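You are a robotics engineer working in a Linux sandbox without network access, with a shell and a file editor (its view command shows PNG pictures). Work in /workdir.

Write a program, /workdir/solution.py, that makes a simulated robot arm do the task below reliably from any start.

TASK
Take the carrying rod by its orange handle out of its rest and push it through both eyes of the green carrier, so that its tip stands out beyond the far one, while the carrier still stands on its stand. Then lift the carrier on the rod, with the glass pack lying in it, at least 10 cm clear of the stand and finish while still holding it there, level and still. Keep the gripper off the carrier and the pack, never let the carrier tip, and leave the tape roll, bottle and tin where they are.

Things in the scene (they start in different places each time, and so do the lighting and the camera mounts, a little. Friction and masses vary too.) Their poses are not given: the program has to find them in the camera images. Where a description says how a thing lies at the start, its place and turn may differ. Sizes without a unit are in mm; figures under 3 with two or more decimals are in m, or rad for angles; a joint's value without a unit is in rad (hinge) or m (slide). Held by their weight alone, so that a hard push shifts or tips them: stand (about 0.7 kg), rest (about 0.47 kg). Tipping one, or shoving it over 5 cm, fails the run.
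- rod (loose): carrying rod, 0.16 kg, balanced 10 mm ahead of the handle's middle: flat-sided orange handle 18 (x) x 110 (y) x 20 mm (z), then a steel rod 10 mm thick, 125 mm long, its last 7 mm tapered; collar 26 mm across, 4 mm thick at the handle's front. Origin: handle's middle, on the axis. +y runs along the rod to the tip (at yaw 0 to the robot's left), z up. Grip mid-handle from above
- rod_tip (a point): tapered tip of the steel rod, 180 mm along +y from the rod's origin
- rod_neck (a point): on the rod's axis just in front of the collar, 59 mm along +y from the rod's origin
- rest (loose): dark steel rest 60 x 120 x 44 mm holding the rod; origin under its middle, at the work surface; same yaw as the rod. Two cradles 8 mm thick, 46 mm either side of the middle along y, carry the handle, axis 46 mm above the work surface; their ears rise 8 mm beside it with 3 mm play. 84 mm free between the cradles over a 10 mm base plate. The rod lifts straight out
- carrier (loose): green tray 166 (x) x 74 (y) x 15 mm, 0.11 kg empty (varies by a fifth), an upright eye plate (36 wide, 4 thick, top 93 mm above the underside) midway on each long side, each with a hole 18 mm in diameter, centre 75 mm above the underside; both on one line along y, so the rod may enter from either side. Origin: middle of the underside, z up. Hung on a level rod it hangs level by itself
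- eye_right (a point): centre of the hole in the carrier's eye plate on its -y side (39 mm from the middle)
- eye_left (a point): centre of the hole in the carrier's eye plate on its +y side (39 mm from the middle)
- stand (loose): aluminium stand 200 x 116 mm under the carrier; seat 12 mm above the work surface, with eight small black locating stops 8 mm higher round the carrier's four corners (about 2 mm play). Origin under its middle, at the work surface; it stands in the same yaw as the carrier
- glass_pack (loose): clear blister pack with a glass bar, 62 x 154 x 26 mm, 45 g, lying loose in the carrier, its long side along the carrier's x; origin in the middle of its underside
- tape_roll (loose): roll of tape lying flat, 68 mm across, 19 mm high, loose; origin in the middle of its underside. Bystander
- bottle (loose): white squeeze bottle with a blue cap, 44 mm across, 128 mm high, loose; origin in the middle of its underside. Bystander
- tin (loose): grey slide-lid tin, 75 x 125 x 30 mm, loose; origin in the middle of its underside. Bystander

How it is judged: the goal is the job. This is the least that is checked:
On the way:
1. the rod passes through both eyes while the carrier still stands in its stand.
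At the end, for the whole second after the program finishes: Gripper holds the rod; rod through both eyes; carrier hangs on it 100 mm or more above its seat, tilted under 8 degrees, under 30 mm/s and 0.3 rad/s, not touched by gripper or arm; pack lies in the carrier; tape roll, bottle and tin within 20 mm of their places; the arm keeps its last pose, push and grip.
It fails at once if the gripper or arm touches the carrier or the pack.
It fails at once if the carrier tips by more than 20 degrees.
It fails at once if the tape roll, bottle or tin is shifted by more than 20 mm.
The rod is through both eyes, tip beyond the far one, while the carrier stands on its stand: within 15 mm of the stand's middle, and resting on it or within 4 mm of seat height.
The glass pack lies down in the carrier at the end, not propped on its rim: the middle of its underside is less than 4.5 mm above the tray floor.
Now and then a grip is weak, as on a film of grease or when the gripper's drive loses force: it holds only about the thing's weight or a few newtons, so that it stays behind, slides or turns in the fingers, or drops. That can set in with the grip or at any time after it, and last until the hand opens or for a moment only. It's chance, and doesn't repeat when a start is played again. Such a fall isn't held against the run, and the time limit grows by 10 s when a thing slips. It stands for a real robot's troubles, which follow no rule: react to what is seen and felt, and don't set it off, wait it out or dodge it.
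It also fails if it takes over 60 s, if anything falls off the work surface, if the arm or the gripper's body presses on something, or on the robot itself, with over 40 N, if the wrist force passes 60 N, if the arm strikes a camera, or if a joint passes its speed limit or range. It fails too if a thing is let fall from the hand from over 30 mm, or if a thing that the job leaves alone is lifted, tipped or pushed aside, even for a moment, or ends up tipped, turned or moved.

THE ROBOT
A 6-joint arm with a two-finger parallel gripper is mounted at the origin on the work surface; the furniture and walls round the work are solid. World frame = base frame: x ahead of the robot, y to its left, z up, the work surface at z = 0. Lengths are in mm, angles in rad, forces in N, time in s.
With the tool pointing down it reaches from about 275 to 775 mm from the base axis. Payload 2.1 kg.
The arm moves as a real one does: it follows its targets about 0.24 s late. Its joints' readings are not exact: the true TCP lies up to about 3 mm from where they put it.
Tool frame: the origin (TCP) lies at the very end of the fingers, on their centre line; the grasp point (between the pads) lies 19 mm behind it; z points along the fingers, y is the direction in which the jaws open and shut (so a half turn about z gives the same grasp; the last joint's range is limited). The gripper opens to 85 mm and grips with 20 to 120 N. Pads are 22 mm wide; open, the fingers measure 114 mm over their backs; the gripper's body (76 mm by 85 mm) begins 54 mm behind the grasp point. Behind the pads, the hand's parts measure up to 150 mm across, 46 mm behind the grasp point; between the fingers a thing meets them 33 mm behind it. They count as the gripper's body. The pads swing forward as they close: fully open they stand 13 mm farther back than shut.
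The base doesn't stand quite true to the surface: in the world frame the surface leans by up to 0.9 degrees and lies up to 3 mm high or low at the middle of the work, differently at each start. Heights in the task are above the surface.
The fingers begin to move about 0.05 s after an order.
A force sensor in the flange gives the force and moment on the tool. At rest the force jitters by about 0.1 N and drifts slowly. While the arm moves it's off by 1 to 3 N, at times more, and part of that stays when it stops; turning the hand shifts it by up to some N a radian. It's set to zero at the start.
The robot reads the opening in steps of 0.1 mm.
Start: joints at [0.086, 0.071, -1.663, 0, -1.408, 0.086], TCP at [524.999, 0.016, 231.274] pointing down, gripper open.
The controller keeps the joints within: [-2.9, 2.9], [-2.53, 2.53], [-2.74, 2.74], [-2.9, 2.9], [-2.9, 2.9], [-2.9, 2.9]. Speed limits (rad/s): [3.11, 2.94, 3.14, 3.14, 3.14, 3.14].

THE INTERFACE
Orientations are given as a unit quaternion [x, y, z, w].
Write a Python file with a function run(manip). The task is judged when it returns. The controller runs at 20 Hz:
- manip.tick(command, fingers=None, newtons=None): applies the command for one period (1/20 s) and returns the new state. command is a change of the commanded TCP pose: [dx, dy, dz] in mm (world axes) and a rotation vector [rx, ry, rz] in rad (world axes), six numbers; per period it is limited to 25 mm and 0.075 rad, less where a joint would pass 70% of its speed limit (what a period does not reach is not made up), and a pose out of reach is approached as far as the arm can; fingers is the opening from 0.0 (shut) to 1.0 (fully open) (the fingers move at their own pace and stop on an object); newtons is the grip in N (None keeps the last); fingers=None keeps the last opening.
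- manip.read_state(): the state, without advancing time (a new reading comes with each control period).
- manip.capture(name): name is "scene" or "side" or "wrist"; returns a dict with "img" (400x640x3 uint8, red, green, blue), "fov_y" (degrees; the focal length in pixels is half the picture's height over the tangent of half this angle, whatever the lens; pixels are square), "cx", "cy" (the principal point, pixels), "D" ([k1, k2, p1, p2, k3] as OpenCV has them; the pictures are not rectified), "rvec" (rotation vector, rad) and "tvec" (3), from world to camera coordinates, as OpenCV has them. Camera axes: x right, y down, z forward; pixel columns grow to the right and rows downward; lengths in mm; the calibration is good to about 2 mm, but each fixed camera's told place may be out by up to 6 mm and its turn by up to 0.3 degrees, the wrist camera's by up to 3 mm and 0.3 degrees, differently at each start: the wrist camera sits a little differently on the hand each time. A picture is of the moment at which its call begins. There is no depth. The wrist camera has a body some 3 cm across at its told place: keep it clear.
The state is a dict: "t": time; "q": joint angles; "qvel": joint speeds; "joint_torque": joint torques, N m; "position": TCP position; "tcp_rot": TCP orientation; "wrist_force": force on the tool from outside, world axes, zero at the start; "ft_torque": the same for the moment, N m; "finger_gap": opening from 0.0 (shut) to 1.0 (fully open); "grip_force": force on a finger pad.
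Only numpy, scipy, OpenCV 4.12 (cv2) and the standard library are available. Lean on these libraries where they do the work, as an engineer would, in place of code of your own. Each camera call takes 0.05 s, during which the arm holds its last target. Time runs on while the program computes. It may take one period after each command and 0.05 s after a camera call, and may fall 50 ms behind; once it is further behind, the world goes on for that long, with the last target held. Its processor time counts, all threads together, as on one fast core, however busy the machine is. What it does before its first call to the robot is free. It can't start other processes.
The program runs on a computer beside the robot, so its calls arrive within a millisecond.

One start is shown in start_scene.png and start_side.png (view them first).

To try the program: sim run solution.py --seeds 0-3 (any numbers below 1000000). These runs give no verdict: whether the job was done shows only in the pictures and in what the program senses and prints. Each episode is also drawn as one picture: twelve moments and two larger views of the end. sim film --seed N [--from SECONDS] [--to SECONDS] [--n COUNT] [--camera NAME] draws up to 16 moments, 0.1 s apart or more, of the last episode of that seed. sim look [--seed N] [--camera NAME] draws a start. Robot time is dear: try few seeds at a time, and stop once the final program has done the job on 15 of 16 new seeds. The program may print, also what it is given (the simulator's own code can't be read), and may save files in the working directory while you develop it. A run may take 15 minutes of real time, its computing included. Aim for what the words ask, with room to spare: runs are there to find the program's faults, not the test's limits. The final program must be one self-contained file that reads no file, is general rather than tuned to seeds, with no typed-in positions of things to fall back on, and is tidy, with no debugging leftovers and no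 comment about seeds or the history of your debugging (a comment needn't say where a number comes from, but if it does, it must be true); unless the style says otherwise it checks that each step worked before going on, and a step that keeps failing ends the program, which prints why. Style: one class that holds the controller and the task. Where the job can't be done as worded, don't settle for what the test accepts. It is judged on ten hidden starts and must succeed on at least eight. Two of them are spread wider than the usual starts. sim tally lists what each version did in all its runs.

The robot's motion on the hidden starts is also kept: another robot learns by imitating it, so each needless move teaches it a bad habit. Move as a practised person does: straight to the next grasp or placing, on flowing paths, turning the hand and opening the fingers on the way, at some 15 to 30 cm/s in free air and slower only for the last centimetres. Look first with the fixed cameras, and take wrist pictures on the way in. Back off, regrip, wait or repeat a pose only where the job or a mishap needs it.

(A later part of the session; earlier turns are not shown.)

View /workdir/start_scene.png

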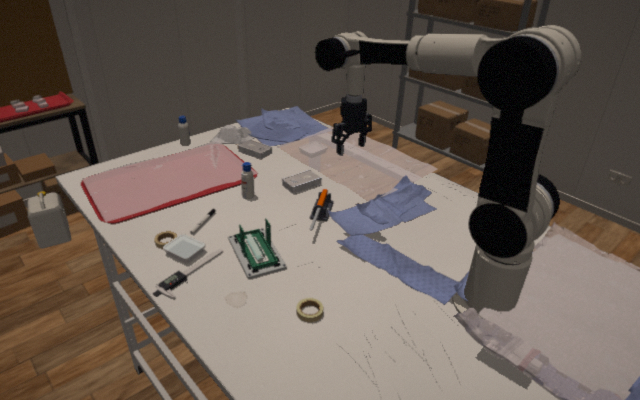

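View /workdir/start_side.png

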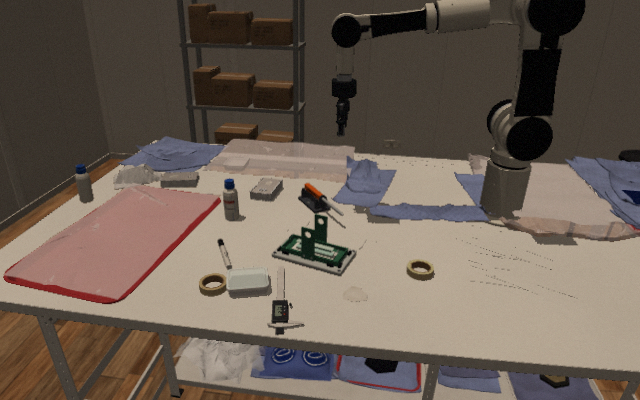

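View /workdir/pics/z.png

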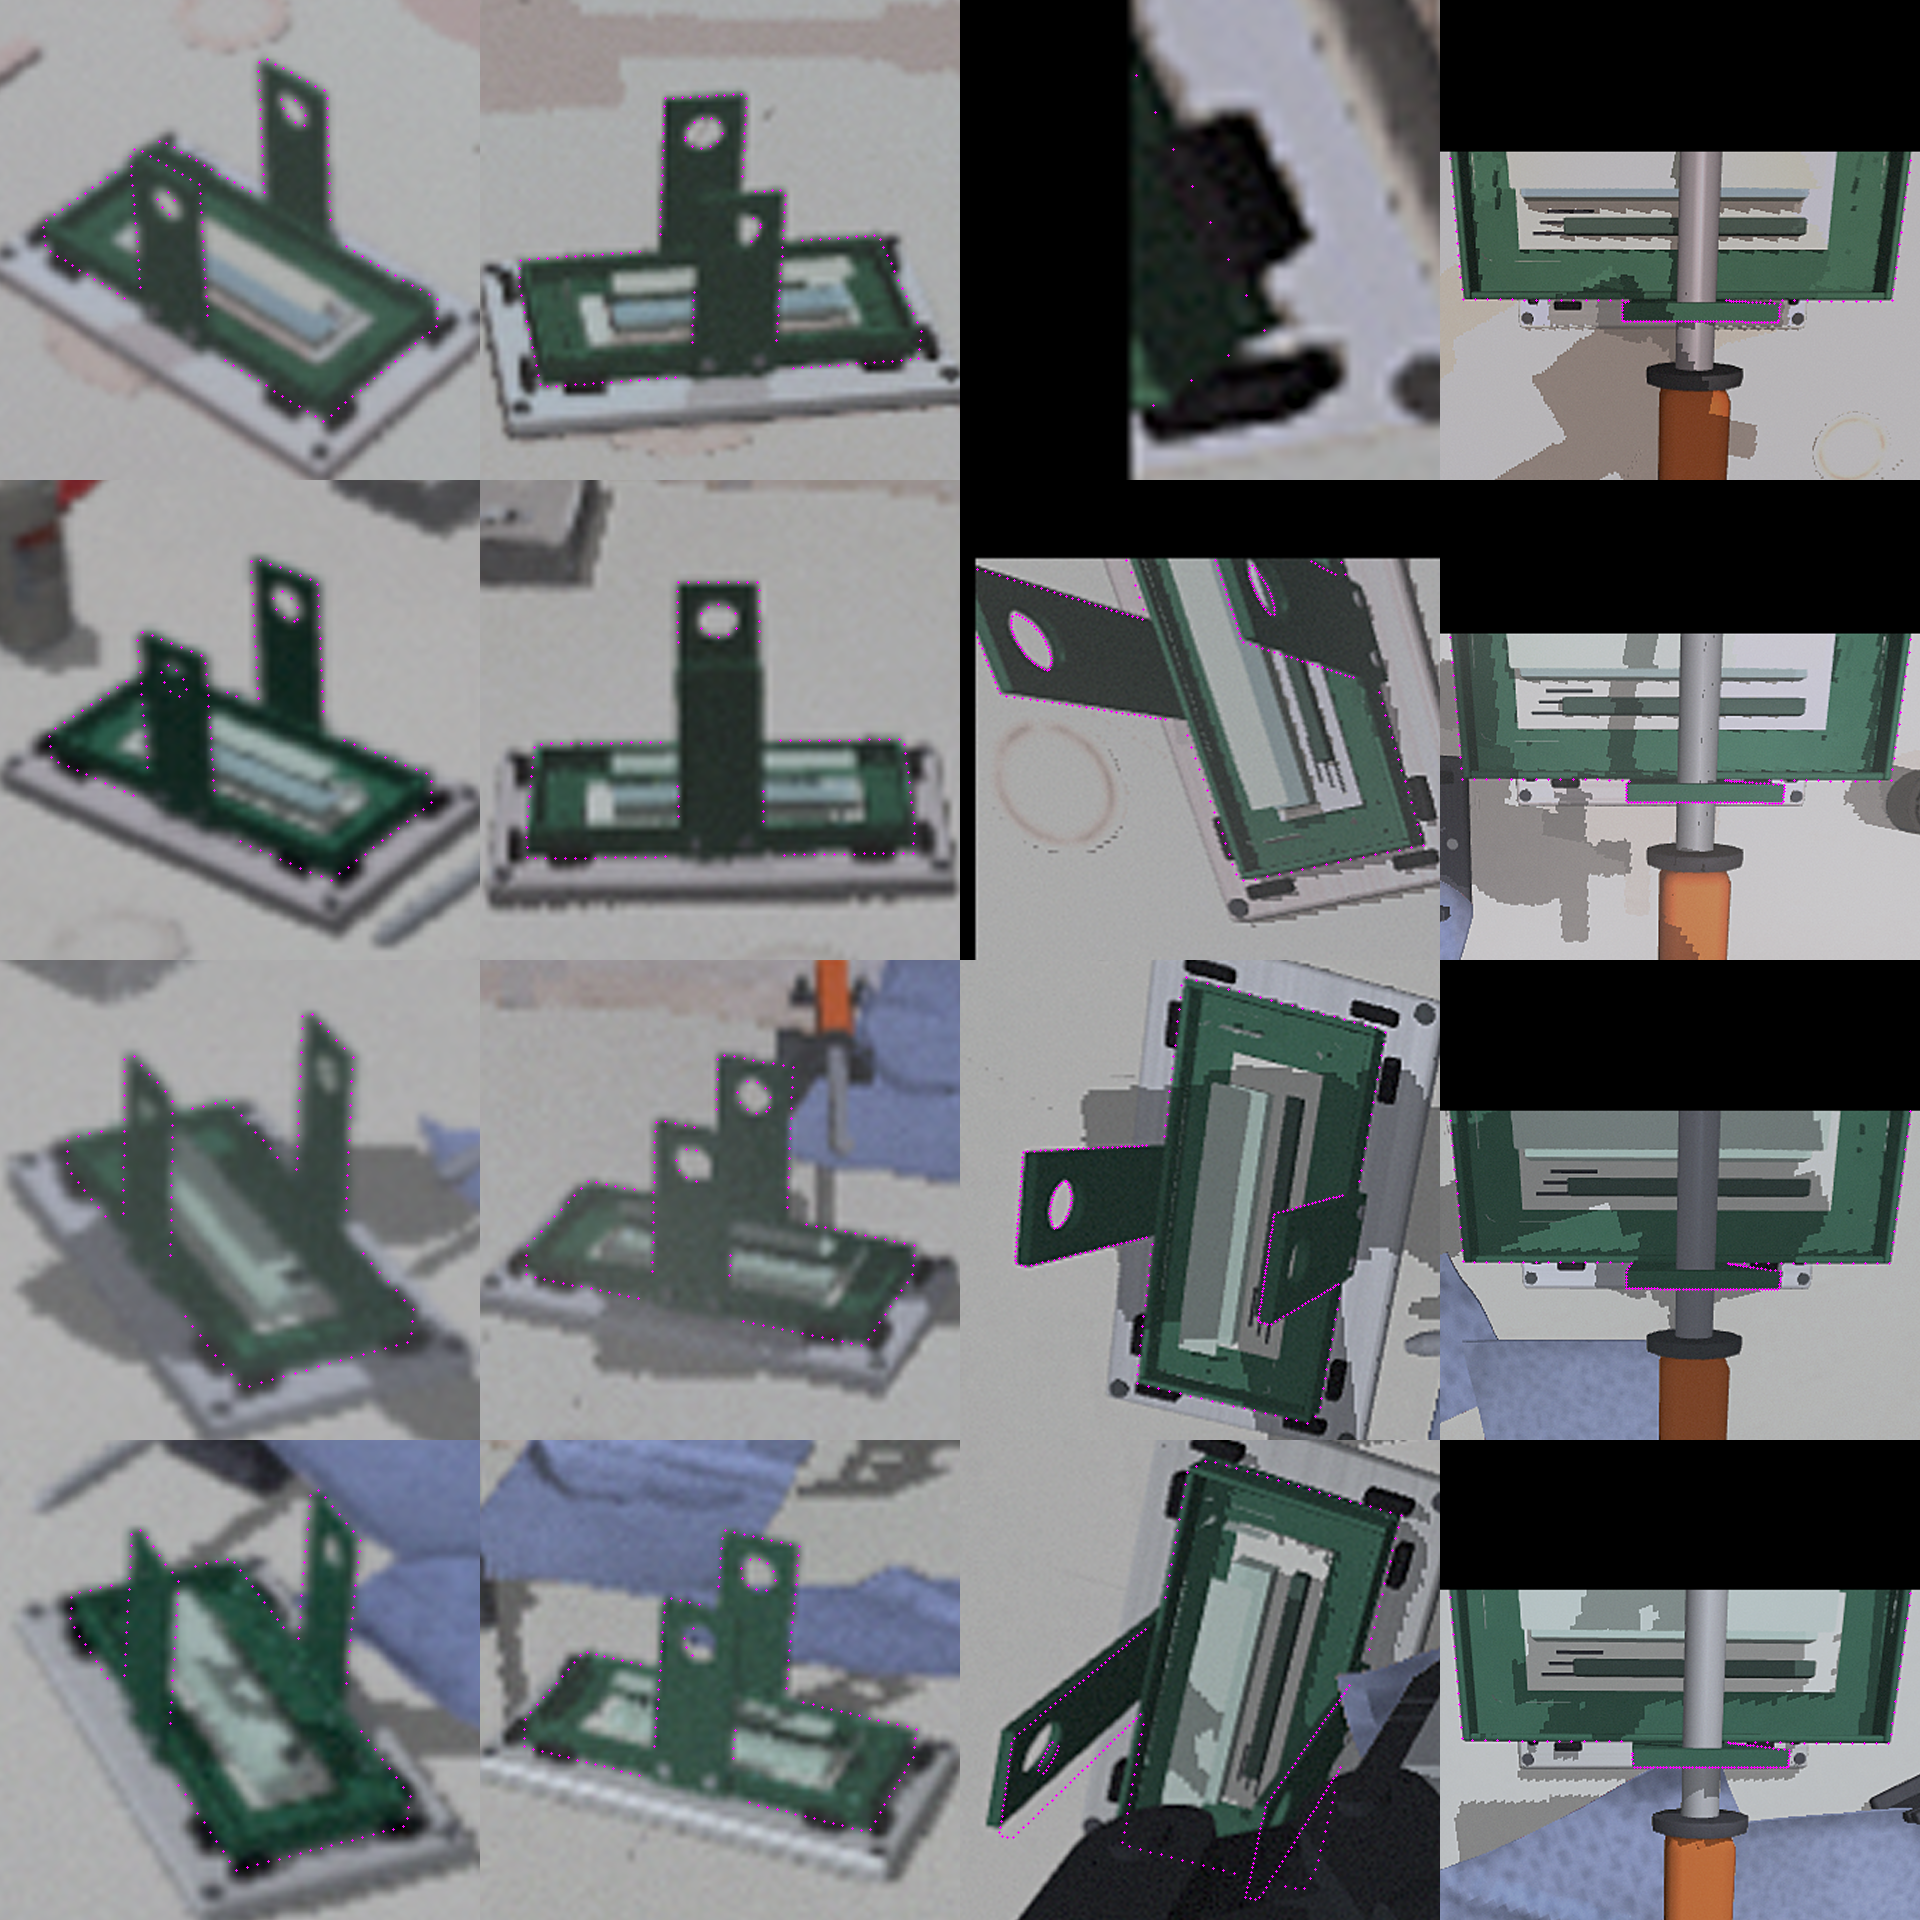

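```bash
cd /workdir; sed -i 's/least = max(0.3 \* np.percentile(inner.max(1), 70), 0.2 if close_up else 0.05)/least = max(0.15 * np.percentile(inner.max(1), 70), 0.05)/' solution.py
cat > dev/t5.py <<'E'
import sys; sys.path[:0]=['dev','.']
import solution as m, numpy as np, cv2
from replay import Replay
from scipy.spatial.transform import Rotation as Ro
np.set_printoptions(suppress=True,linewidth=200)
f=lambda T:np.round(np.r_[T[:3,3],np.degrees(m.rotvec_of(T))],2)
tp=lambda s:m.pose(s['position'],Ro.from_quat(s['tcp_rot']).as_rotvec())
class C(m.CarrierLift):
    def look(s,n):
        v=super().look(n)
        if n=='wrist':
            R=s.manip; a=[l[-1] for l in R.L[:R.i] if l[0]!='cap'][-2:]; b=[l[-1] for l in R.L[R.i:] if l[0]!='cap'][:1]
            if len(a)==2 and b:
                v.vel=m.difference(tp(a[0]),tp(b[0]))/(b[0]['t']-a[0]['t'])
                if s.tau==0 and s.v: print('   told-state',f(np.linalg.inv(tp(a[1]))@v.hand),v.vel.round(2))
                d=-s.tau*v.vel; v.hand=v.hand@m.pose(d[:3],d[3:]); v.T=s.mount@np.linalg.inv(v.hand)
        return v
for n in sys.argv[1:]:
  for tau in (-.008,-.004,0,.004,.008,.012,.016):
    R=Replay(n); T=C(R); T.tau=tau; T.v=n=='11'; T.survey(); T.approach(); T.grip(); P=T.poses; T.v=0
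    E=[]
    for s in T.seen:
        if s.view.name=='wrist' and len(s.matches[0])>5:
            p,nn,u=s.matches; E.append(((u-m.project(s.view,m.apply(m.camera(P,s.view)@P[s.thing],p)))*nn).sum(1))
    e=np.concatenate(E)
    R.i=max(i for i,l in enumerate(R.L) if l[0]=='cap')-1
    v=T.look('wrist'); X,_=T.carrier_on_rod(m.pose((0,113,-79)))
    print(n,tau,len(e),np.minimum(abs(e),1.5).mean().round(3),'wrist',f(P['wrist']),'arm',f(P['arm'])[3:],'car',f(P['carrier']),'seen',f(np.linalg.inv(T.hold)@T.hold_seen)[1:4],'hang',m.apply(X,(0,-39,75)).round(1))
E
python3 dev/t5.py 8 9 10 11; python3 dev/show.py 11 0 12
```

View /workdir/pics/z.png

```text
8 -0.008 2267 0.507 wrist [ 0.53 -2.84  2.09 -0.76 -0.33 -0.08] arm [-0.55  0.1   0.04] car [424.97 435.74  11.67   0.17   0.08  11.72] seen [-0.29 -0.53 -0.3 ] hang [-0.7 74.2 -1.2]
8 -0.004 2270 0.462 wrist [ 0.4  -2.07  1.9  -0.61 -0.27 -0.01] arm [-0.48  0.07  0.14] car [425.23 436.31  11.85   0.15   0.15  11.62] seen [-0.33 -0.6  -0.35] hang [-0.7 74.1 -1.6]
8 0 2269 0.423 wrist [ 0.24 -0.97  1.74 -0.41 -0.21  0.04] arm [-0.35  0.06  0.22] car [425.12 437.35  11.91   0.13   0.21  11.49] seen [-0.37 -0.61 -0.46] hang [-0.7 74.  -1.9]
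8 0.004 2267 0.406 wrist [ 0.07  0.1   1.62 -0.22 -0.16  0.1 ] arm [-0.22  0.05  0.3 ] car [425.03 438.49  12.01   0.11   0.3   11.35] seen [-0.37 -0.66 -0.45] hang [-0.7 74.  -2. ]
8 0.008 2267 0.416 wrist [-0.18  1.16  1.59 -0.02 -0.08  0.15] arm [-0.09  0.02  0.37] car [424.71 439.84  11.92   0.06   0.41  11.17] seen [-0.36 -0.5  -0.52] hang [-0.7 74.  -2.1]
8 0.012 2269 0.45 wrist [-0.41  2.05  1.61  0.14 -0.01  0.21] arm [ 0.03 -0.02  0.43] car [424.57 441.06  11.95   0.03   0.47  11.03] seen [-0.32 -0.39 -0.53] hang [-0.6 74.  -2.1]
8 0.016 2260 0.497 wrist [-0.58  2.55  1.64  0.25  0.05  0.25] arm [ 0.12 -0.07  0.47] car [424.6  441.72  12.36   0.02   0.54  10.99] seen [-0.33 -0.35 -0.56] hang [-0.6 74.  -2.4]
9 -0.008 2471 0.559 wrist [ 3.59  0.83  0.28  0.29 -0.73  0.08] arm [-0.06 -0.29 -0.39] car [649.05 208.24   6.7   -0.61   0.74  11.08] seen [-0.02  0.34 -0.22] hang [ 0.  74.3 -1.4]
9 -0.004 2485 0.489 wrist [ 3.07  0.62  0.41  0.19 -0.55  0.09] arm [-0.13 -0.18 -0.25] car [648.84 208.     7.84  -0.53   0.66  11.  ] seen [-0.07  0.36 -0.36] hang [ 0.1 74.2 -1.9]
9 0 2488 0.435 wrist [ 2.43  0.29  0.67  0.08 -0.35  0.11] arm [-0.19 -0.1  -0.09] car [648.64 207.94   8.92  -0.47   0.62  10.95] seen [-0.08  0.44 -0.44] hang [ 0.2 74.  -2.5]
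9 0.004 2482 0.416 wrist [ 1.74  0.02  1.03 -0.03 -0.14  0.11] arm [-0.24 -0.03  0.08] car [648.57 208.07   9.9   -0.39   0.6   11.  ] seen [-0.12  0.47 -0.56] hang [ 0.3 73.9 -3. ]
9 0.008 2471 0.45 wrist [ 1.04 -0.31  1.58 -0.14  0.07  0.12] arm [-0.31  0.03  0.25] car [648.58 208.24  11.05  -0.29   0.54  11.09] seen [-0.12  0.85 -0.77] hang [ 0.3 73.8 -3.5]
9 0.012 2462 0.507 wrist [ 0.46 -0.51  2.15 -0.23  0.26  0.1 ] arm [-0.37  0.11  0.39] car [648.56 208.33  11.81  -0.15   0.56  11.09] seen [-0.14  0.96 -0.87] hang [ 0.4 73.7 -3.7]
9 0.016 2450 0.572 wrist [ 0.01 -0.89  3.09 -0.33  0.41  0.09] arm [-0.41  0.21  0.51] car [648.55 208.37  12.71  -0.06   0.63  10.98] seen [-0.16  0.77 -0.84] hang [ 0.4 73.7 -3.9]
10 -0.008 2827 0.401 wrist [-0.71  1.11  1.07 -0.18 -0.42  0.  ] arm [ 0.01 -0.11 -0.06] car [555.28 158.93  11.17   0.06   0.43 -13.92] seen [-0.25 -0.07 -0.5 ] hang [ 0.3 74.2 -4.4]
10 -0.004 2824 0.332 wrist [-1.02  1.24  1.85 -0.13 -0.28  0.04] arm [-0.07 -0.1   0.01] car [555.38 159.14  12.02   0.06   0.56 -14.02] seen [-0.3   0.02 -0.67] hang [ 0.3 74.1 -4.6]
10 0 2823 0.303 wrist [-1.36  1.47  2.56 -0.07 -0.13  0.08] arm [-0.14 -0.1   0.07] car [555.48 159.4   12.81   0.05   0.68 -14.12] seen [-0.35  0.02 -0.79] hang [ 0.3 74.  -4.9]
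10 0.004 2830 0.332 wrist [-1.65  1.7   3.37 -0.01  0.01  0.12] arm [-0.21 -0.09  0.14] car [555.56 159.72  13.65   0.05   0.81 -14.22] seen [-0.4   0.03 -0.92] hang [ 0.3 73.9 -5.1]
10 0.008 2833 0.389 wrist [-1.97  1.9   4.16  0.06  0.15  0.16] arm [-0.27 -0.1   0.2 ] car [555.7  160.    14.48   0.03   0.93 -14.31] seen [-0.44  0.03 -1.01] hang [ 0.3 73.9 -5.4]
10 0.012 2832 0.448 wrist [-2.26  2.11  4.89  0.11  0.29  0.21] arm [-0.32 -0.1   0.26] car [555.84 160.25  15.24   0.     1.05 -14.44] seen [-0.49 -0.06 -1.05] hang [ 0.3 73.8 -5.6]
10 0.016 2829 0.502 wrist [-2.53  2.24  5.61  0.16  0.41  0.26] arm [-0.39 -0.1   0.32] car [556.02 160.41  15.95  -0.05   1.17 -14.6 ] seen [-0.51 -0.07 -1.1 ] hang [ 0.3 73.7 -6. ]
11 -0.008 2396 0.587 wrist [ 2.12  3.01  3.54  0.15 -0.17 -0.11] arm [-0.09 -0.24 -0.04] car [397.14 203.37   5.43   0.23  -0.49 -18.87] seen [-0.16  0.59 -0.67] hang [-0.2 74.9 -1.3]
11 -0.004 2415 0.542 wrist [ 1.99  2.41  3.33  0.07 -0.14 -0.12] arm [-0.16 -0.2  -0.07] car [397.41 202.95   5.65   0.2   -0.48 -18.45] seen [-0.23  0.4  -0.69] hang [-0.2 74.8 -1.6]
   told-state [-0.02 -0.01  0.04 -0.   -0.01 -0.  ] [ 15.63 -16.4   28.26   0.     0.    -0.85]
   told-state [ 0.02 -0.01  0.02 -0.    0.   -0.  ] [ 24.32 -15.44  44.53   0.     0.01  -1.09]
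   told-state [ 0.    0.01  0.   -0.01  0.   -0.  ] [27.32 -9.59 64.74  0.    0.01 -1.16]
   told-state [-0.03  0.    0.05 -0.   -0.   -0.  ] [28.23 -2.26 89.63 -0.    0.02 -1.17]
   told-state [-0.05  0.03  0.03 -0.01 -0.    0.  ] [ 26.88   6.61 120.06  -0.     0.02  -1.17]
   told-state [-0.03  0.02 -0.   -0.01 -0.    0.  ] [ 24.81  12.9  168.56  -0.01   0.    -1.05]
   told-state [-0.03  0.02  0.01 -0.01 -0.   -0.  ] [  4.64  -1.21 201.66   0.02  -0.    -0.28]
   told-state [-0.04  0.01  0.04 -0.01 -0.   -0.  ] [ -0.58  -1.69 103.98  -0.    -0.01  -0.04]
   told-state [ 0.02 -0.    0.02 -0.   -0.   -0.  ] [-1.15 -0.22 30.79 -0.   -0.01 -0.  ]
   told-state [ 0.02 -0.02  0.06 -0.   -0.   -0.  ] [ 0.12  0.08 -0.18  0.   -0.    0.  ]
11 0 2448 0.529 wrist [ 1.96  2.02  3.37 -0.01 -0.13 -0.1 ] arm [-0.21 -0.13 -0.05] car [397.48 203.05   5.45   0.16  -0.56 -18.45] seen [-0.21  0.34 -0.63] hang [-0.2 74.8 -1.7]
11 0.004 2460 0.508 wrist [ 1.79  1.51  3.18 -0.11 -0.09 -0.08] arm [-0.27 -0.09 -0.03] car [397.78 202.75   5.73   0.02  -0.44 -18.31] seen [-0.22  0.16 -0.5 ] hang [-0.1 74.8 -1.9]
11 0.008 2462 0.481 wrist [ 1.55  0.93  2.97 -0.24 -0.07 -0.06] arm [-0.32 -0.04 -0.02] car [398.18 202.21   5.88  -0.2   -0.31 -18.12] seen [-0.14  0.34 -0.45] hang [-0.  74.8 -2.1]
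11 0.012 2429 0.47 wrist [ 1.48  0.64  2.69 -0.33 -0.07 -0.01] arm [-0.34  0.02  0.02] car [398.57 202.13   6.21  -0.23  -0.25 -18.3 ] seen [-0.17  0.15 -0.41] hang [-0.  74.7 -2.4]
11 0.016 2430 0.499 wrist [ 1.43  0.7   2.54 -0.35 -0.05  0.04] arm [-0.3   0.07  0.07] car [398.85 202.74   6.51  -0.22  -0.28 -18.56] seen [-0.24 -0.13 -0.4 ] hang [ 0.  74.6 -2.9]
```

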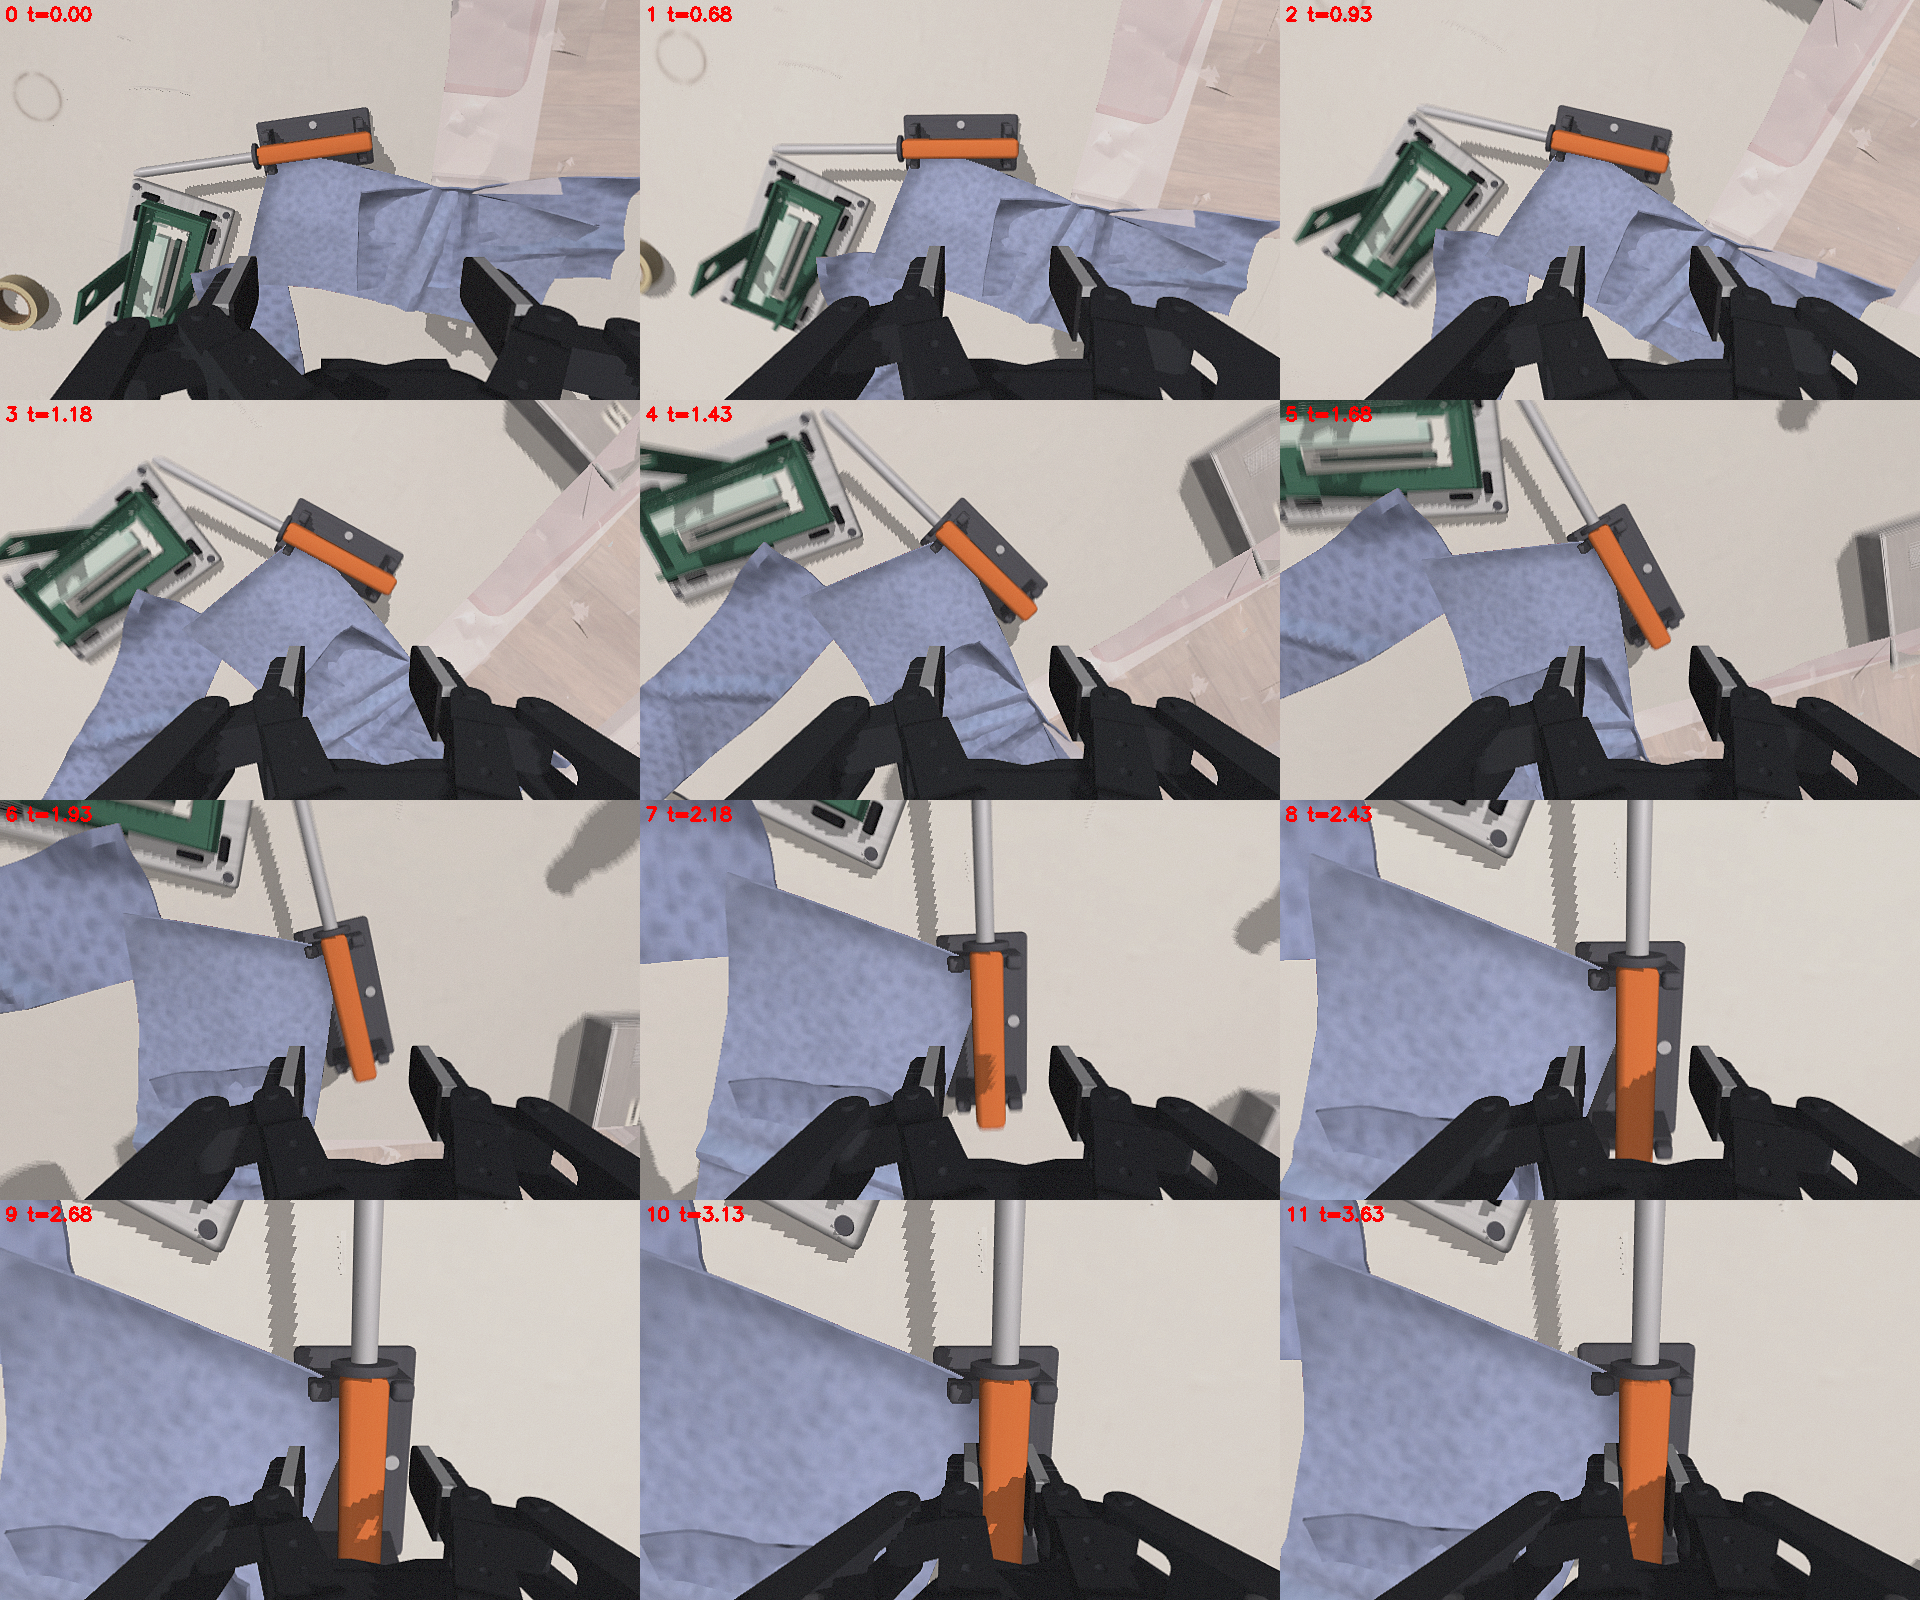

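```bash
cd /workdir; sed -e 's/for tau in (.*):/for tau,fs in [({"8":.005,"9":.003,"10":0,"11":.012}[n],x) for x in (.99,.995,1,1.005,1.01,1.015,1.02)]:/' -e "s/T.v=n=='11'/T.v=0; T.fs=fs/" -e 's/            R=s.manip;/            v.focal*=s.fs; R=s.manip;/' -e 's/print(n,tau,/print(n,fs,/' dev/t5.py > dev/t6.py; python3 dev/t6.py 8 9 10 11
```

```text
8 0.99 2265 0.412 wrist [-0.25  0.24 -0.53 -0.18 -0.08  0.13] arm [-0.19  0.1   0.31] car [424.13 439.84  13.28   0.17   0.4   11.19] seen [-0.53 -0.95 -0.68] hang [-0.6 73.7 -3.1]
8 0.995 2265 0.406 wrist [-0.09  0.25  0.5  -0.18 -0.12  0.13] arm [-0.2   0.08  0.32] car [424.69 439.18  12.68   0.14   0.36  11.26] seen [-0.45 -0.78 -0.56] hang [-0.6 73.8 -2.6]
8 1 2268 0.408 wrist [-0.02  0.38  1.63 -0.17 -0.13  0.11] arm [-0.18  0.05  0.31] car [424.78 438.9   12.01   0.09   0.34  11.28] seen [-0.38 -0.56 -0.52] hang [-0.7 74.  -2.1]
8 1.005 2266 0.41 wrist [-0.    0.46  2.69 -0.17 -0.12  0.1 ] arm [-0.17  0.    0.3 ] car [424.77 438.44  11.44   0.06   0.32  11.31] seen [-0.27 -0.27 -0.46] hang [-0.7 74.1 -1.7]
8 1.01 2264 0.412 wrist [ 0.08  0.45  3.53 -0.16 -0.13  0.04] arm [-0.17 -0.09  0.19] car [424.31 437.36  11.28   0.05   0.42  11.4 ] seen [-0.21 -0.11 -0.44] hang [-0.7 74.3 -1.3]
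8 1.015 2268 0.418 wrist [ 0.09  0.71  4.69 -0.13 -0.13  0.08] arm [-0.17 -0.09  0.26] car [425.3  437.49  10.27   0.01   0.27  11.39] seen [-0.09  0.31 -0.46] hang [-0.8 74.4 -0.8]
8 1.02 2274 0.424 wrist [ 0.16  0.85  5.6  -0.11 -0.14  0.11] arm [-0.18 -0.14  0.29] car [426.08 436.97   9.65  -0.01   0.25  11.44] seen [-0.03  0.59 -0.48] hang [-0.8 74.5 -0.4]
9 0.99 2477 0.426 wrist [ 1.91 -0.32 -0.63 -0.07 -0.21  0.14] arm [-0.29  0.    0.02] car [648.76 208.07  10.44  -0.31   0.56  10.96] seen [-0.22  0.33 -0.69] hang [ 0.3 73.7 -3.5]
9 0.995 2476 0.419 wrist [ 1.94 -0.14  0.13 -0.04 -0.21  0.12] arm [-0.26 -0.03  0.03] car [648.66 208.01  10.04  -0.37   0.58  10.97] seen [-0.16  0.42 -0.6 ] hang [ 0.3 73.8 -3.2]
9 1 2484 0.419 wrist [ 1.92  0.13  0.9   0.01 -0.19  0.11] arm [-0.23 -0.05  0.04] car [648.56 208.03   9.6   -0.41   0.61  10.98] seen [-0.12  0.44 -0.53] hang [ 0.2 73.9 -2.9]
9 1.005 2488 0.418 wrist [ 1.87  0.29  1.76  0.03 -0.17  0.1 ] arm [-0.21 -0.07  0.05] car [648.55 208.04   9.26  -0.47   0.64  11.01] seen [-0.04  0.83 -0.53] hang [ 0.2 74.1 -2.6]
9 1.01 2487 0.423 wrist [ 1.84  0.43  2.46  0.05 -0.15  0.09] arm [-0.19 -0.11  0.06] car [648.49 208.02   8.88  -0.52   0.64  11.03] seen [ 0.02  1.04 -0.51] hang [ 0.2 74.1 -2.4]
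9 1.015 2480 0.432 wrist [ 1.84  0.59  3.34  0.09 -0.14  0.07] arm [-0.16 -0.12  0.06] car [648.36 208.04   8.58  -0.56   0.67  11.04] seen [ 0.05  1.1  -0.46] hang [ 0.2 74.2 -2.1]
9 1.02 2489 0.442 wrist [ 1.8   0.77  3.99  0.11 -0.12  0.06] arm [-0.13 -0.14  0.09] car [648.21 208.     8.27  -0.6    0.68  11.05] seen [ 0.08  1.14 -0.4 ] hang [ 0.2 74.3 -2. ]
10 0.99 2823 0.3 wrist [-1.41  1.36  0.73 -0.07 -0.12  0.09] arm [-0.12 -0.06  0.06] car [555.45 159.59  13.93   0.3    0.73 -14.17] seen [-0.49 -0.05 -1.02] hang [ 0.4 73.7 -5.4]
10 0.995 2822 0.302 wrist [-1.38  1.37  1.69 -0.07 -0.13  0.09] arm [-0.13 -0.08  0.07] car [555.45 159.48  13.41   0.17   0.7  -14.13] seen [-0.42 -0.   -0.91] hang [ 0.4 73.9 -5.1]
10 1 2823 0.303 wrist [-1.36  1.47  2.56 -0.07 -0.13  0.08] arm [-0.14 -0.1   0.07] car [555.48 159.4   12.81   0.05   0.68 -14.12] seen [-0.35  0.02 -0.79] hang [ 0.3 74.  -4.9]
10 1.005 2821 0.311 wrist [-1.39  1.73  3.32 -0.05 -0.12  0.07] arm [-0.14 -0.13  0.08] car [555.47 159.41  12.09  -0.06   0.69 -14.1 ] seen [-0.27  0.22 -0.75] hang [ 0.3 74.1 -4.6]
10 1.01 2830 0.319 wrist [-1.4   1.95  4.12 -0.02 -0.11  0.07] arm [-0.13 -0.14  0.07] car [555.47 159.41  11.44  -0.18   0.68 -14.1 ] seen [-0.22  0.26 -0.64] hang [ 0.2 74.3 -4.4]
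10 1.015 2825 0.327 wrist [-1.42  2.12  4.99 -0.01 -0.11  0.07] arm [-0.12 -0.16  0.07] car [555.44 159.42  10.82  -0.3    0.69 -14.09] seen [-0.15  0.43 -0.56] hang [ 0.2 74.4 -4.3]
10 1.02 2827 0.338 wrist [-1.5   2.47  5.7   0.03 -0.09  0.07] arm [-0.1  -0.18  0.07] car [555.41 159.49  10.13  -0.41   0.72 -14.08] seen [-0.09  0.57 -0.5 ] hang [ 0.1 74.4 -4.2]
11 0.99 2430 0.475 wrist [ 1.39  0.16  1.65 -0.35 -0.08 -0.01] arm [-0.36  0.1   0.03] car [398.37 202.37   7.99  -0.13  -0.26 -18.35] seen [-0.34 -0.28 -0.56] hang [-0.  74.4 -3.2]
11 0.995 2429 0.469 wrist [ 1.47  0.39  2.18 -0.34 -0.08 -0.02] arm [-0.35  0.05  0.02] car [398.5  202.26   7.05  -0.18  -0.26 -18.35] seen [-0.25 -0.08 -0.46] hang [-0.  74.6 -2.8]
11 1 2429 0.47 wrist [ 1.48  0.64  2.69 -0.33 -0.07 -0.01] arm [-0.34  0.02  0.02] car [398.57 202.13   6.21  -0.23  -0.25 -18.3 ] seen [-0.17  0.15 -0.41] hang [-0.  74.7 -2.4]
11 1.005 2430 0.471 wrist [ 1.48  1.06  3.23 -0.29 -0.05 -0.01] arm [-0.31 -0.02  0.02] car [398.65 202.19   5.33  -0.25  -0.23 -18.3 ] seen [-0.08  0.47 -0.41] hang [-0.  74.8 -2. ]
11 1.01 2432 0.471 wrist [ 1.47  1.38  3.75 -0.26 -0.03  0.  ] arm [-0.3  -0.06  0.02] car [398.71 202.16   4.5   -0.29  -0.24 -18.26] seen [-0.02  0.71 -0.4 ] hang [-0.  74.9 -1.7]
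11 1.015 2430 0.483 wrist [ 1.51  1.7   4.2  -0.24 -0.02 -0.  ] arm [-0.28 -0.1   0.02] car [398.84 202.09   3.74  -0.32  -0.16 -18.26] seen [ 0.03  0.88 -0.38] hang [ 0.  75.  -1.4]
11 1.02 2533 0.496 wrist [ 2.45  2.34  4.81 -0.14 -0.11 -0.02] arm [-0.34  0.03  0.03] car [398.11 201.82   3.06  -0.51  -0.01 -18.25] seen [1.42 7.52 0.13] hang [-1.  76.9  2. ]
```

```bash
cd /workdir; cat > dev/t7.py <<'E'
import sys; sys.path[:0]=['dev','.']
import solution as m, numpy as np, cv2
from replay import Replay
np.set_printoptions(suppress=True,linewidth=200)
for n in sys.argv[1:]:
    R=Replay(n); T=m.CarrierLift(R); T.survey(); T.approach(); T.grip(); P=T.poses
    R.i=max(i for i,l in enumerate(R.L) if l[0]=='cap')-1
    v=T.look('wrist'); X,_=T.carrier_on_rod(m.pose((0,113,-79)))
    C=m.camera(P,v)@T.pictured_rod()
    (p,nn,u),sh=m.match_edges(v,C,m.rod_edges(v,C),3); e=((u-m.project(v,m.apply(C,p)))*nn).sum(1)
    w=lambda k:(np.median(e[k&(nn[:,0]>.9)])+np.median(e[k&(nn[:,0]<-.9)])).round(2)
    print(n,'neck depth',m.apply(C,(0,59,0))[2].round(1),'width err px handle',w(p[:,1]<52),'collar',w((p[:,1]>54.9)&(p[:,1]<59.1)),'shaft',w(p[:,1]>80),'hang',m.apply(X,(0,-39,75)).round(1))
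    C=C@X; (p,nn,u),sh=m.match_edges(v,C,m.carrier_edges(v,C),3); e=((u-m.project(v,m.apply(C,p)))*nn).sum(1)
    print('   tray',w(p[:,2]<16),'plate',w(p[:,2]>92))
    S=[l[-1] for l in R.L if l[0]=='tick']; z=np.array([s['position'][2] for s in S]); i=len(z)-1
    while z[i]>z[-1]-132: i-=1
    z0=z[i-8]
    print('   ',[(round(float(z[k]-z0),1),round(float(np.linalg.norm(S[k]['ft_torque']-S[i-8]['ft_torque'])),2)) for k in range(i-3,i+5)])
E
python3 -W ignore dev/t7.py 8 9 10 11; python3 dev/trk.py 9 2.5 6 1
```

```text
8 neck depth 128.5 width err px handle 0.57 collar -0.57 shaft 0.23 hang [-0.7 74.  -1.9]
   tray -0.85 plate 0.35
    [(0.0, 0.02), (0.3, 0.03), (0.9, 0.02), (1.9, 0.02), (3.2, 0.18), (4.5, 0.16), (5.9, 0.15), (8.8, 0.13)]
9 neck depth 127.3 width err px handle 0.44 collar -0.83 shaft 0.52 hang [ 0.2 74.  -2.5]
   tray -1.04 plate 0.05
    [(0.1, 0.0), (0.5, 0.02), (1.1, 0.01), (2.0, 0.01), (3.3, 0.01), (4.9, 0.23), (6.5, 0.17), (9.8, 0.15)]
10 neck depth 129.0 width err px handle -0.11 collar -1.83 shaft 0.21 hang [ 0.3 74.  -4.9]
   tray 0.09 plate 1.23
    [(0.1, 0.02), (0.2, 0.01), (0.7, 0.01), (1.7, 0.02), (3.2, 0.01), (4.7, 0.15), (6.4, 0.17), (9.8, 0.17)]
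11 neck depth 129.8 width err px handle 0.99 collar -0.21 shaft 0.5 hang [-0.2 74.8 -1.7]
   tray 0.04 plate nan
    [(0.3, 0.02), (0.7, 0.02), (1.3, 0.02), (2.4, 0.03), (3.8, 0.2), (6.9, 0.15), (8.5, 0.15), (10.6, 0.17)]
2.52 [499.  104.6  25.7] [ 0.6  0.2 18.8] [ 0.13  0.15 -0.27] [-2.8  4.5 -0.1] [-0.04 -0.05 -0.1 ] 0 46.8
2.58 [499.  104.6  25.7] [ 0.6  0.1 14.5] [ 0.1   0.13 -0.19] [-3.   4.2 -0. ] [-0.04 -0.02 -0.11] 0 46.8
2.62 [499.  104.6  25.7] [ 0.6  0.1 10.7] [ 0.09  0.09 -0.14] [-2.6  4.4 -0.1] [-0.03 -0.04 -0.09] 0 46.8
2.67 [499.  104.6  25.7] [ 0.5 -0.1  7.6] [ 0.06  0.07 -0.1 ] [-3.   4.5  0.3] [-0.03 -0.04 -0.09] 0 46.8
2.77 [498.8 104.2  25.8] [0.5 0.3 3.8] [ 0.09  0.09 -0.04] [-3.2  4.8 -0.3] [-0.01 -0.04 -0.11] 0 46.8
2.83 [498.8 104.2  25.8] [0.6 0.3 2.7] [ 0.08  0.07 -0.02] [-3.1  4.5 -0.2] [-0.03 -0.03 -0.1 ] 0 46.8
2.88 [498.8 104.2  25.8] [0.6 0.3 2.1] [ 0.08  0.03 -0.01] [-3.   4.9 -0.5] [-0.04 -0.04 -0.09] 0 41.0
2.92 [498.8 104.2  25.8] [0.6 0.2 1.7] [0.07 0.   0.01] [-2.7  5.  -0.2] [-0.04 -0.04 -0.1 ] 0 33.5
2.98 [498.8 104.2  25.8] [0.5 0.2 1.4] [ 0.06 -0.01  0.02] [-3.2  4.9 -0.1] [-0.03 -0.03 -0.1 ] 0 26.1
3.02 [498.8 104.2  25.8] [0.5 0.1 1.1] [ 0.06 -0.02  0.01] [-5.   4.7 -0. ] [-0.05  0.13 -0.1 ] 0 18.5
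3.08 [498.8 104.2  25.8] [0.6 0.1 1.3] [ 0.04 -0.04  0.02] [-6.8  5.2 15.5] [ 0.07  0.67 -0.15] 98 16.3
3.12 [498.8 104.2  25.8] [0.7 0.1 1.3] [ 0.04 -0.05  0.02] [-6.8  4.9 16. ] [ 0.01  0.68 -0.16] 98 16.3
3.23 [498.8 104.2  27.2] [ 0.6  0.1 -0.2] [ 0.03 -0.04  0.02] [-6.6  5.  15.7] [ 0.02  0.7  -0.16] 98 16.3
3.27 [498.8 104.2  30.2] [ 0.6  0.1 -3.1] [ 0.03 -0.05  0.02] [-7.   5.2 15.6] [ 0.02  0.7  -0.15] 98 16.3
3.33 [498.8 104.2  33.6] [ 0.7  0.1 -6.5] [ 0.03 -0.05  0.03] [-5.3  4.7  7.9] [-0.02  0.4  -0.15] 97 16.3
3.38 [498.8 104.2  37. ] [ 0.6  0.1 -9.8] [ 0.04 -0.06  0.02] [-2.7  4.6 -2. ] [-0.04 -0.08 -0.1 ] 98 16.3
3.42 [498.8 104.2  40.5] [ -0.   -0.1 -12.4] [0.01 0.03 0.03] [-2.9  4.6 -2.4] [-0.03 -0.04 -0.09] 98 16.3
3.48 [498.8 104.2  44.6] [ -0.7  -0.3 -15. ] [-0.02  0.12  0.02] [-3.3  4.4 -3.1] [-0.03 -0.03 -0.08] 98 16.3
3.52 [498.8 104.2  50.5] [ -1.   -0.4 -18.4] [-0.02  0.15  0.02] [-3.1  4.1 -2.5] [-0.04 -0.03 -0.09] 98 16.3
3.58 [498.9 103.4  57.9] [ -1.    0.4 -22.5] [-0.02  0.13  0.02] [-2.7  4.7 -3. ] [-0.04 -0.03 -0.09] 98 16.3
3.62 [500.5  95.4  61.9] [ -2.3   8.5 -22.6] [-0.01  0.11  0.01] [-3.1  4.9 -2.3] [-0.04 -0.05 -0.1 ] 98 16.3
3.73 [504.6  74.6  65.2] [ -5.4  28.3 -16.2] [0.03 0.01 0.09] [-3.7  4.5 -2.3] [-0.01 -0.03 -0.1 ] 98 16.3
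3.77 [506.6  64.   66. ] [ -6.5  36.7 -12.5] [ 0.06 -0.07  0.16] [-3.   5.5 -2.4] [ 0.09 -0.02 -0.1 ] 98 16.3
3.83 [508.7  53.4  66.6] [-7.4 42.3 -9.3] [ 0.08 -0.1   0.21] [-3.4  5.9 -2.2] [ 0.08 -0.01 -0.1 ] 98 16.3
3.88 [510.8  42.7  66.9] [-7.8 45.3 -6.8] [ 0.07 -0.11  0.2 ] [-3.   5.  -1.1] [ 0.02 -0.02 -0.09] 98 16.3
3.98 [514.9  21.5  67.2] [-8.3 47.9 -3.4] [ 0.04 -0.08  0.01] [-3.1  4.1 -1.9] [-0.08 -0.05 -0.11] 98 16.3
4.03 [517.6  11.   67.2] [-9.2 49.4 -2.2] [ 0.04 -0.08 -0.04] [-3.5  5.8 -2.2] [-0.02 -0.02 -0.12] 98 16.3
4.08 [521.1   0.7  67.3] [-10.8  50.1  -1.1] [ 0.05 -0.09 -0.05] [-2.9  5.4 -2.4] [ 0.01 -0.02 -0.1 ] 98 16.3
4.12 [525.8  -9.1  67.3] [-13.   49.5  -0.1] [ 0.05 -0.13 -0.11] [-3.2  4.5 -1.7] [-0.02 -0.02 -0.1 ] 98 16.3
4.22 [539.  -26.1  67.4] [-20.7  45.2   1. ] [ 0.03 -0.15 -0.4 ] [-2.3  4.1 -1.6] [-0.09 -0.05 -0.1 ] 98 16.3
4.28 [547.7 -32.5  67.4] [-26.4  42.4   1.1] [ 0.03 -0.12 -0.56] [-4.1  5.1 -2.6] [-0.04  0.01 -0.11] 98 16.3
4.33 [557.4 -37.3  67.4] [-31.9  38.    1.5] [ 0.04 -0.11 -0.66] [-4.3  5.3 -1.5] [-0.03  0.03 -0.11] 98 16.3
4.38 [567.8 -40.2  67.3] [-36.4  32.    2.1] [ 0.03 -0.13 -0.81] [-3.8  5.1 -1.5] [-0.05  0.   -0.09] 98 16.3
4.47 [589.4 -41.6  67.3] [-43.2  17.9   2.4] [ 0.01 -0.14 -1.11] [-2.3  4.9 -2.3] [-0.1  -0.07 -0.12] 98 16.3
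4.53 [600.1 -40.5  67.2] [-46.8  11.3   2.1] [ 0.01 -0.09 -1.24] [-4.   4.  -1.9] [-0.09  0.02 -0.1 ] 98 16.3
4.58 [610.8 -38.6  67.2] [-49.    5.3   2.3] [ 0.01 -0.04 -1.31] [-4.1  5.2 -1.8] [-0.09  0.04 -0.1 ] 98 16.3
4.62 [621.4 -36.2  67.1] [-49.3   0.1   2.7] [ 0.01 -0.08 -1.34] [-3.5  4.2 -1.8] [-0.1  -0.02 -0.1 ] 98 16.3
4.72 [642.5 -31.3  67. ] [-49.2  -6.9   2.5] [ 0.01 -0.08 -1.36] [-1.8  3.8 -1.4] [-0.06 -0.1  -0.1 ] 98 16.3
4.78 [653.  -28.7  67. ] [-50.6  -9.3   2. ] [ 0.   -0.03 -1.38] [-3.6  3.9 -2.3] [-0.05 -0.01 -0.11] 98 16.3
4.83 [663.4 -26.1  66.9] [-51.3 -11.4   2. ] [ 0.    0.03 -1.41] [-3.4  3.6 -1.9] [-0.08  0.01 -0.1 ] 98 16.3
4.88 [672.7 -23.5  66.9] [-49.4 -12.6   2.5] [ 0.   -0.02 -1.38] [-3.6  4.5 -1.2] [-0.06 -0.03 -0.09] 98 16.3
4.97 [686.1 -19.3  66.8] [-40.9 -12.8   2.4] [ 0.   -0.07 -1.19] [-2.8  4.  -1.9] [-0.04 -0.11 -0.11] 98 16.3
5.03 [690.3 -17.6  66.8] [-36.2 -12.5   1.6] [ 0.   -0.03 -1.06] [-2.6  3.8 -2.3] [-0.04 -0.06 -0.09] 98 16.3
5.08 [692.6 -16.1  66.8] [-30.3 -11.8   1.3] [ 0.    0.02 -0.91] [-3.3  4.8 -1.5] [-0.04 -0.05 -0.1 ] 98 16.3
5.12 [693.1 -15.1  66.8] [-22.8 -10.7   1.2] [ 0.   -0.   -0.74] [-3.   4.3 -1.9] [-0.02 -0.1  -0.09] 98 16.3
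5.22 [693.1 -15.1  66.8] [-11.1  -6.7   0.4] [ 0.   -0.01 -0.43] [-2.2  4.7 -2.1] [-0.02 -0.09 -0.1 ] 98 16.3
5.28 [693.1 -15.1  66.8] [-7.5 -5.2  0.2] [ 0.    0.   -0.31] [-3.1  4.1 -1.9] [-0.03 -0.09 -0.1 ] 98 16.3
5.33 [693.1 -15.1  66.8] [-5.3 -4.1 -0.1] [-0.    0.03 -0.23] [-2.8  4.  -2.1] [-0.02 -0.06 -0.1 ] 98 16.3
5.38 [693.1 -15.1  66.8] [-3.6 -3.1  0.1] [ 0.    0.02 -0.17] [-3.   4.4 -2.1] [-0.02 -0.06 -0.1 ] 98 16.3
5.53 [692.9 -13.8  66.8] [-0.7 -2.7  1.1] [ 0.01 -0.06 -0.07] [-3.5  4.1 -1.7] [-0.03 -0.04 -0.1 ] 98 16.3
5.58 [692.3 -10.9  66.8] [ 0.3 -5.2  1.2] [ 0.01 -0.07 -0.05] [-3.3  4.4 -2. ] [-0.04 -0.03 -0.09] 98 16.3
5.62 [691.6  -7.5  66.7] [ 1.2 -8.2  1.1] [ 0.   -0.06 -0.05] [-3.6  4.  -1.4] [-0.05 -0.05 -0.11] 98 16.3
5.67 [691.   -4.1  66.7] [  1.8 -10.6   1. ] [ 0.   -0.05 -0.06] [-3.2  3.8 -2.3] [-0.06 -0.04 -0.09] 98 16.3
5.72 [690.3  -0.7  66.7] [  2.5 -12.4   1. ] [ 0.   -0.05 -0.05] [-2.8  3.3 -1.8] [-0.06 -0.05 -0.1 ] 98 16.3
5.78 [689.7   2.7  66.7] [  2.8 -13.7   0.7] [-0.   -0.   -0.05] [-2.8  3.8 -1.9] [-0.05 -0.05 -0.1 ] 98 16.3
5.83 [689.    6.1  66.7] [  2.7 -14.5   0.2] [-0.01  0.05 -0.03] [-3.2  3.8 -2.2] [-0.04 -0.04 -0.09] 98 16.3
5.88 [688.3   9.5  66.7] [  2.8 -14.8  -0. ] [-0.    0.06 -0.01] [-3.3  4.5 -2.5] [-0.04 -0.03 -0.09] 98 16.3
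5.92 [687.7  12.9  66.6] [  2.8 -15.   -0.1] [0.01 0.06 0.  ] [-3.5  4.3 -1.9] [-0.03 -0.03 -0.1 ] 98 16.3
```

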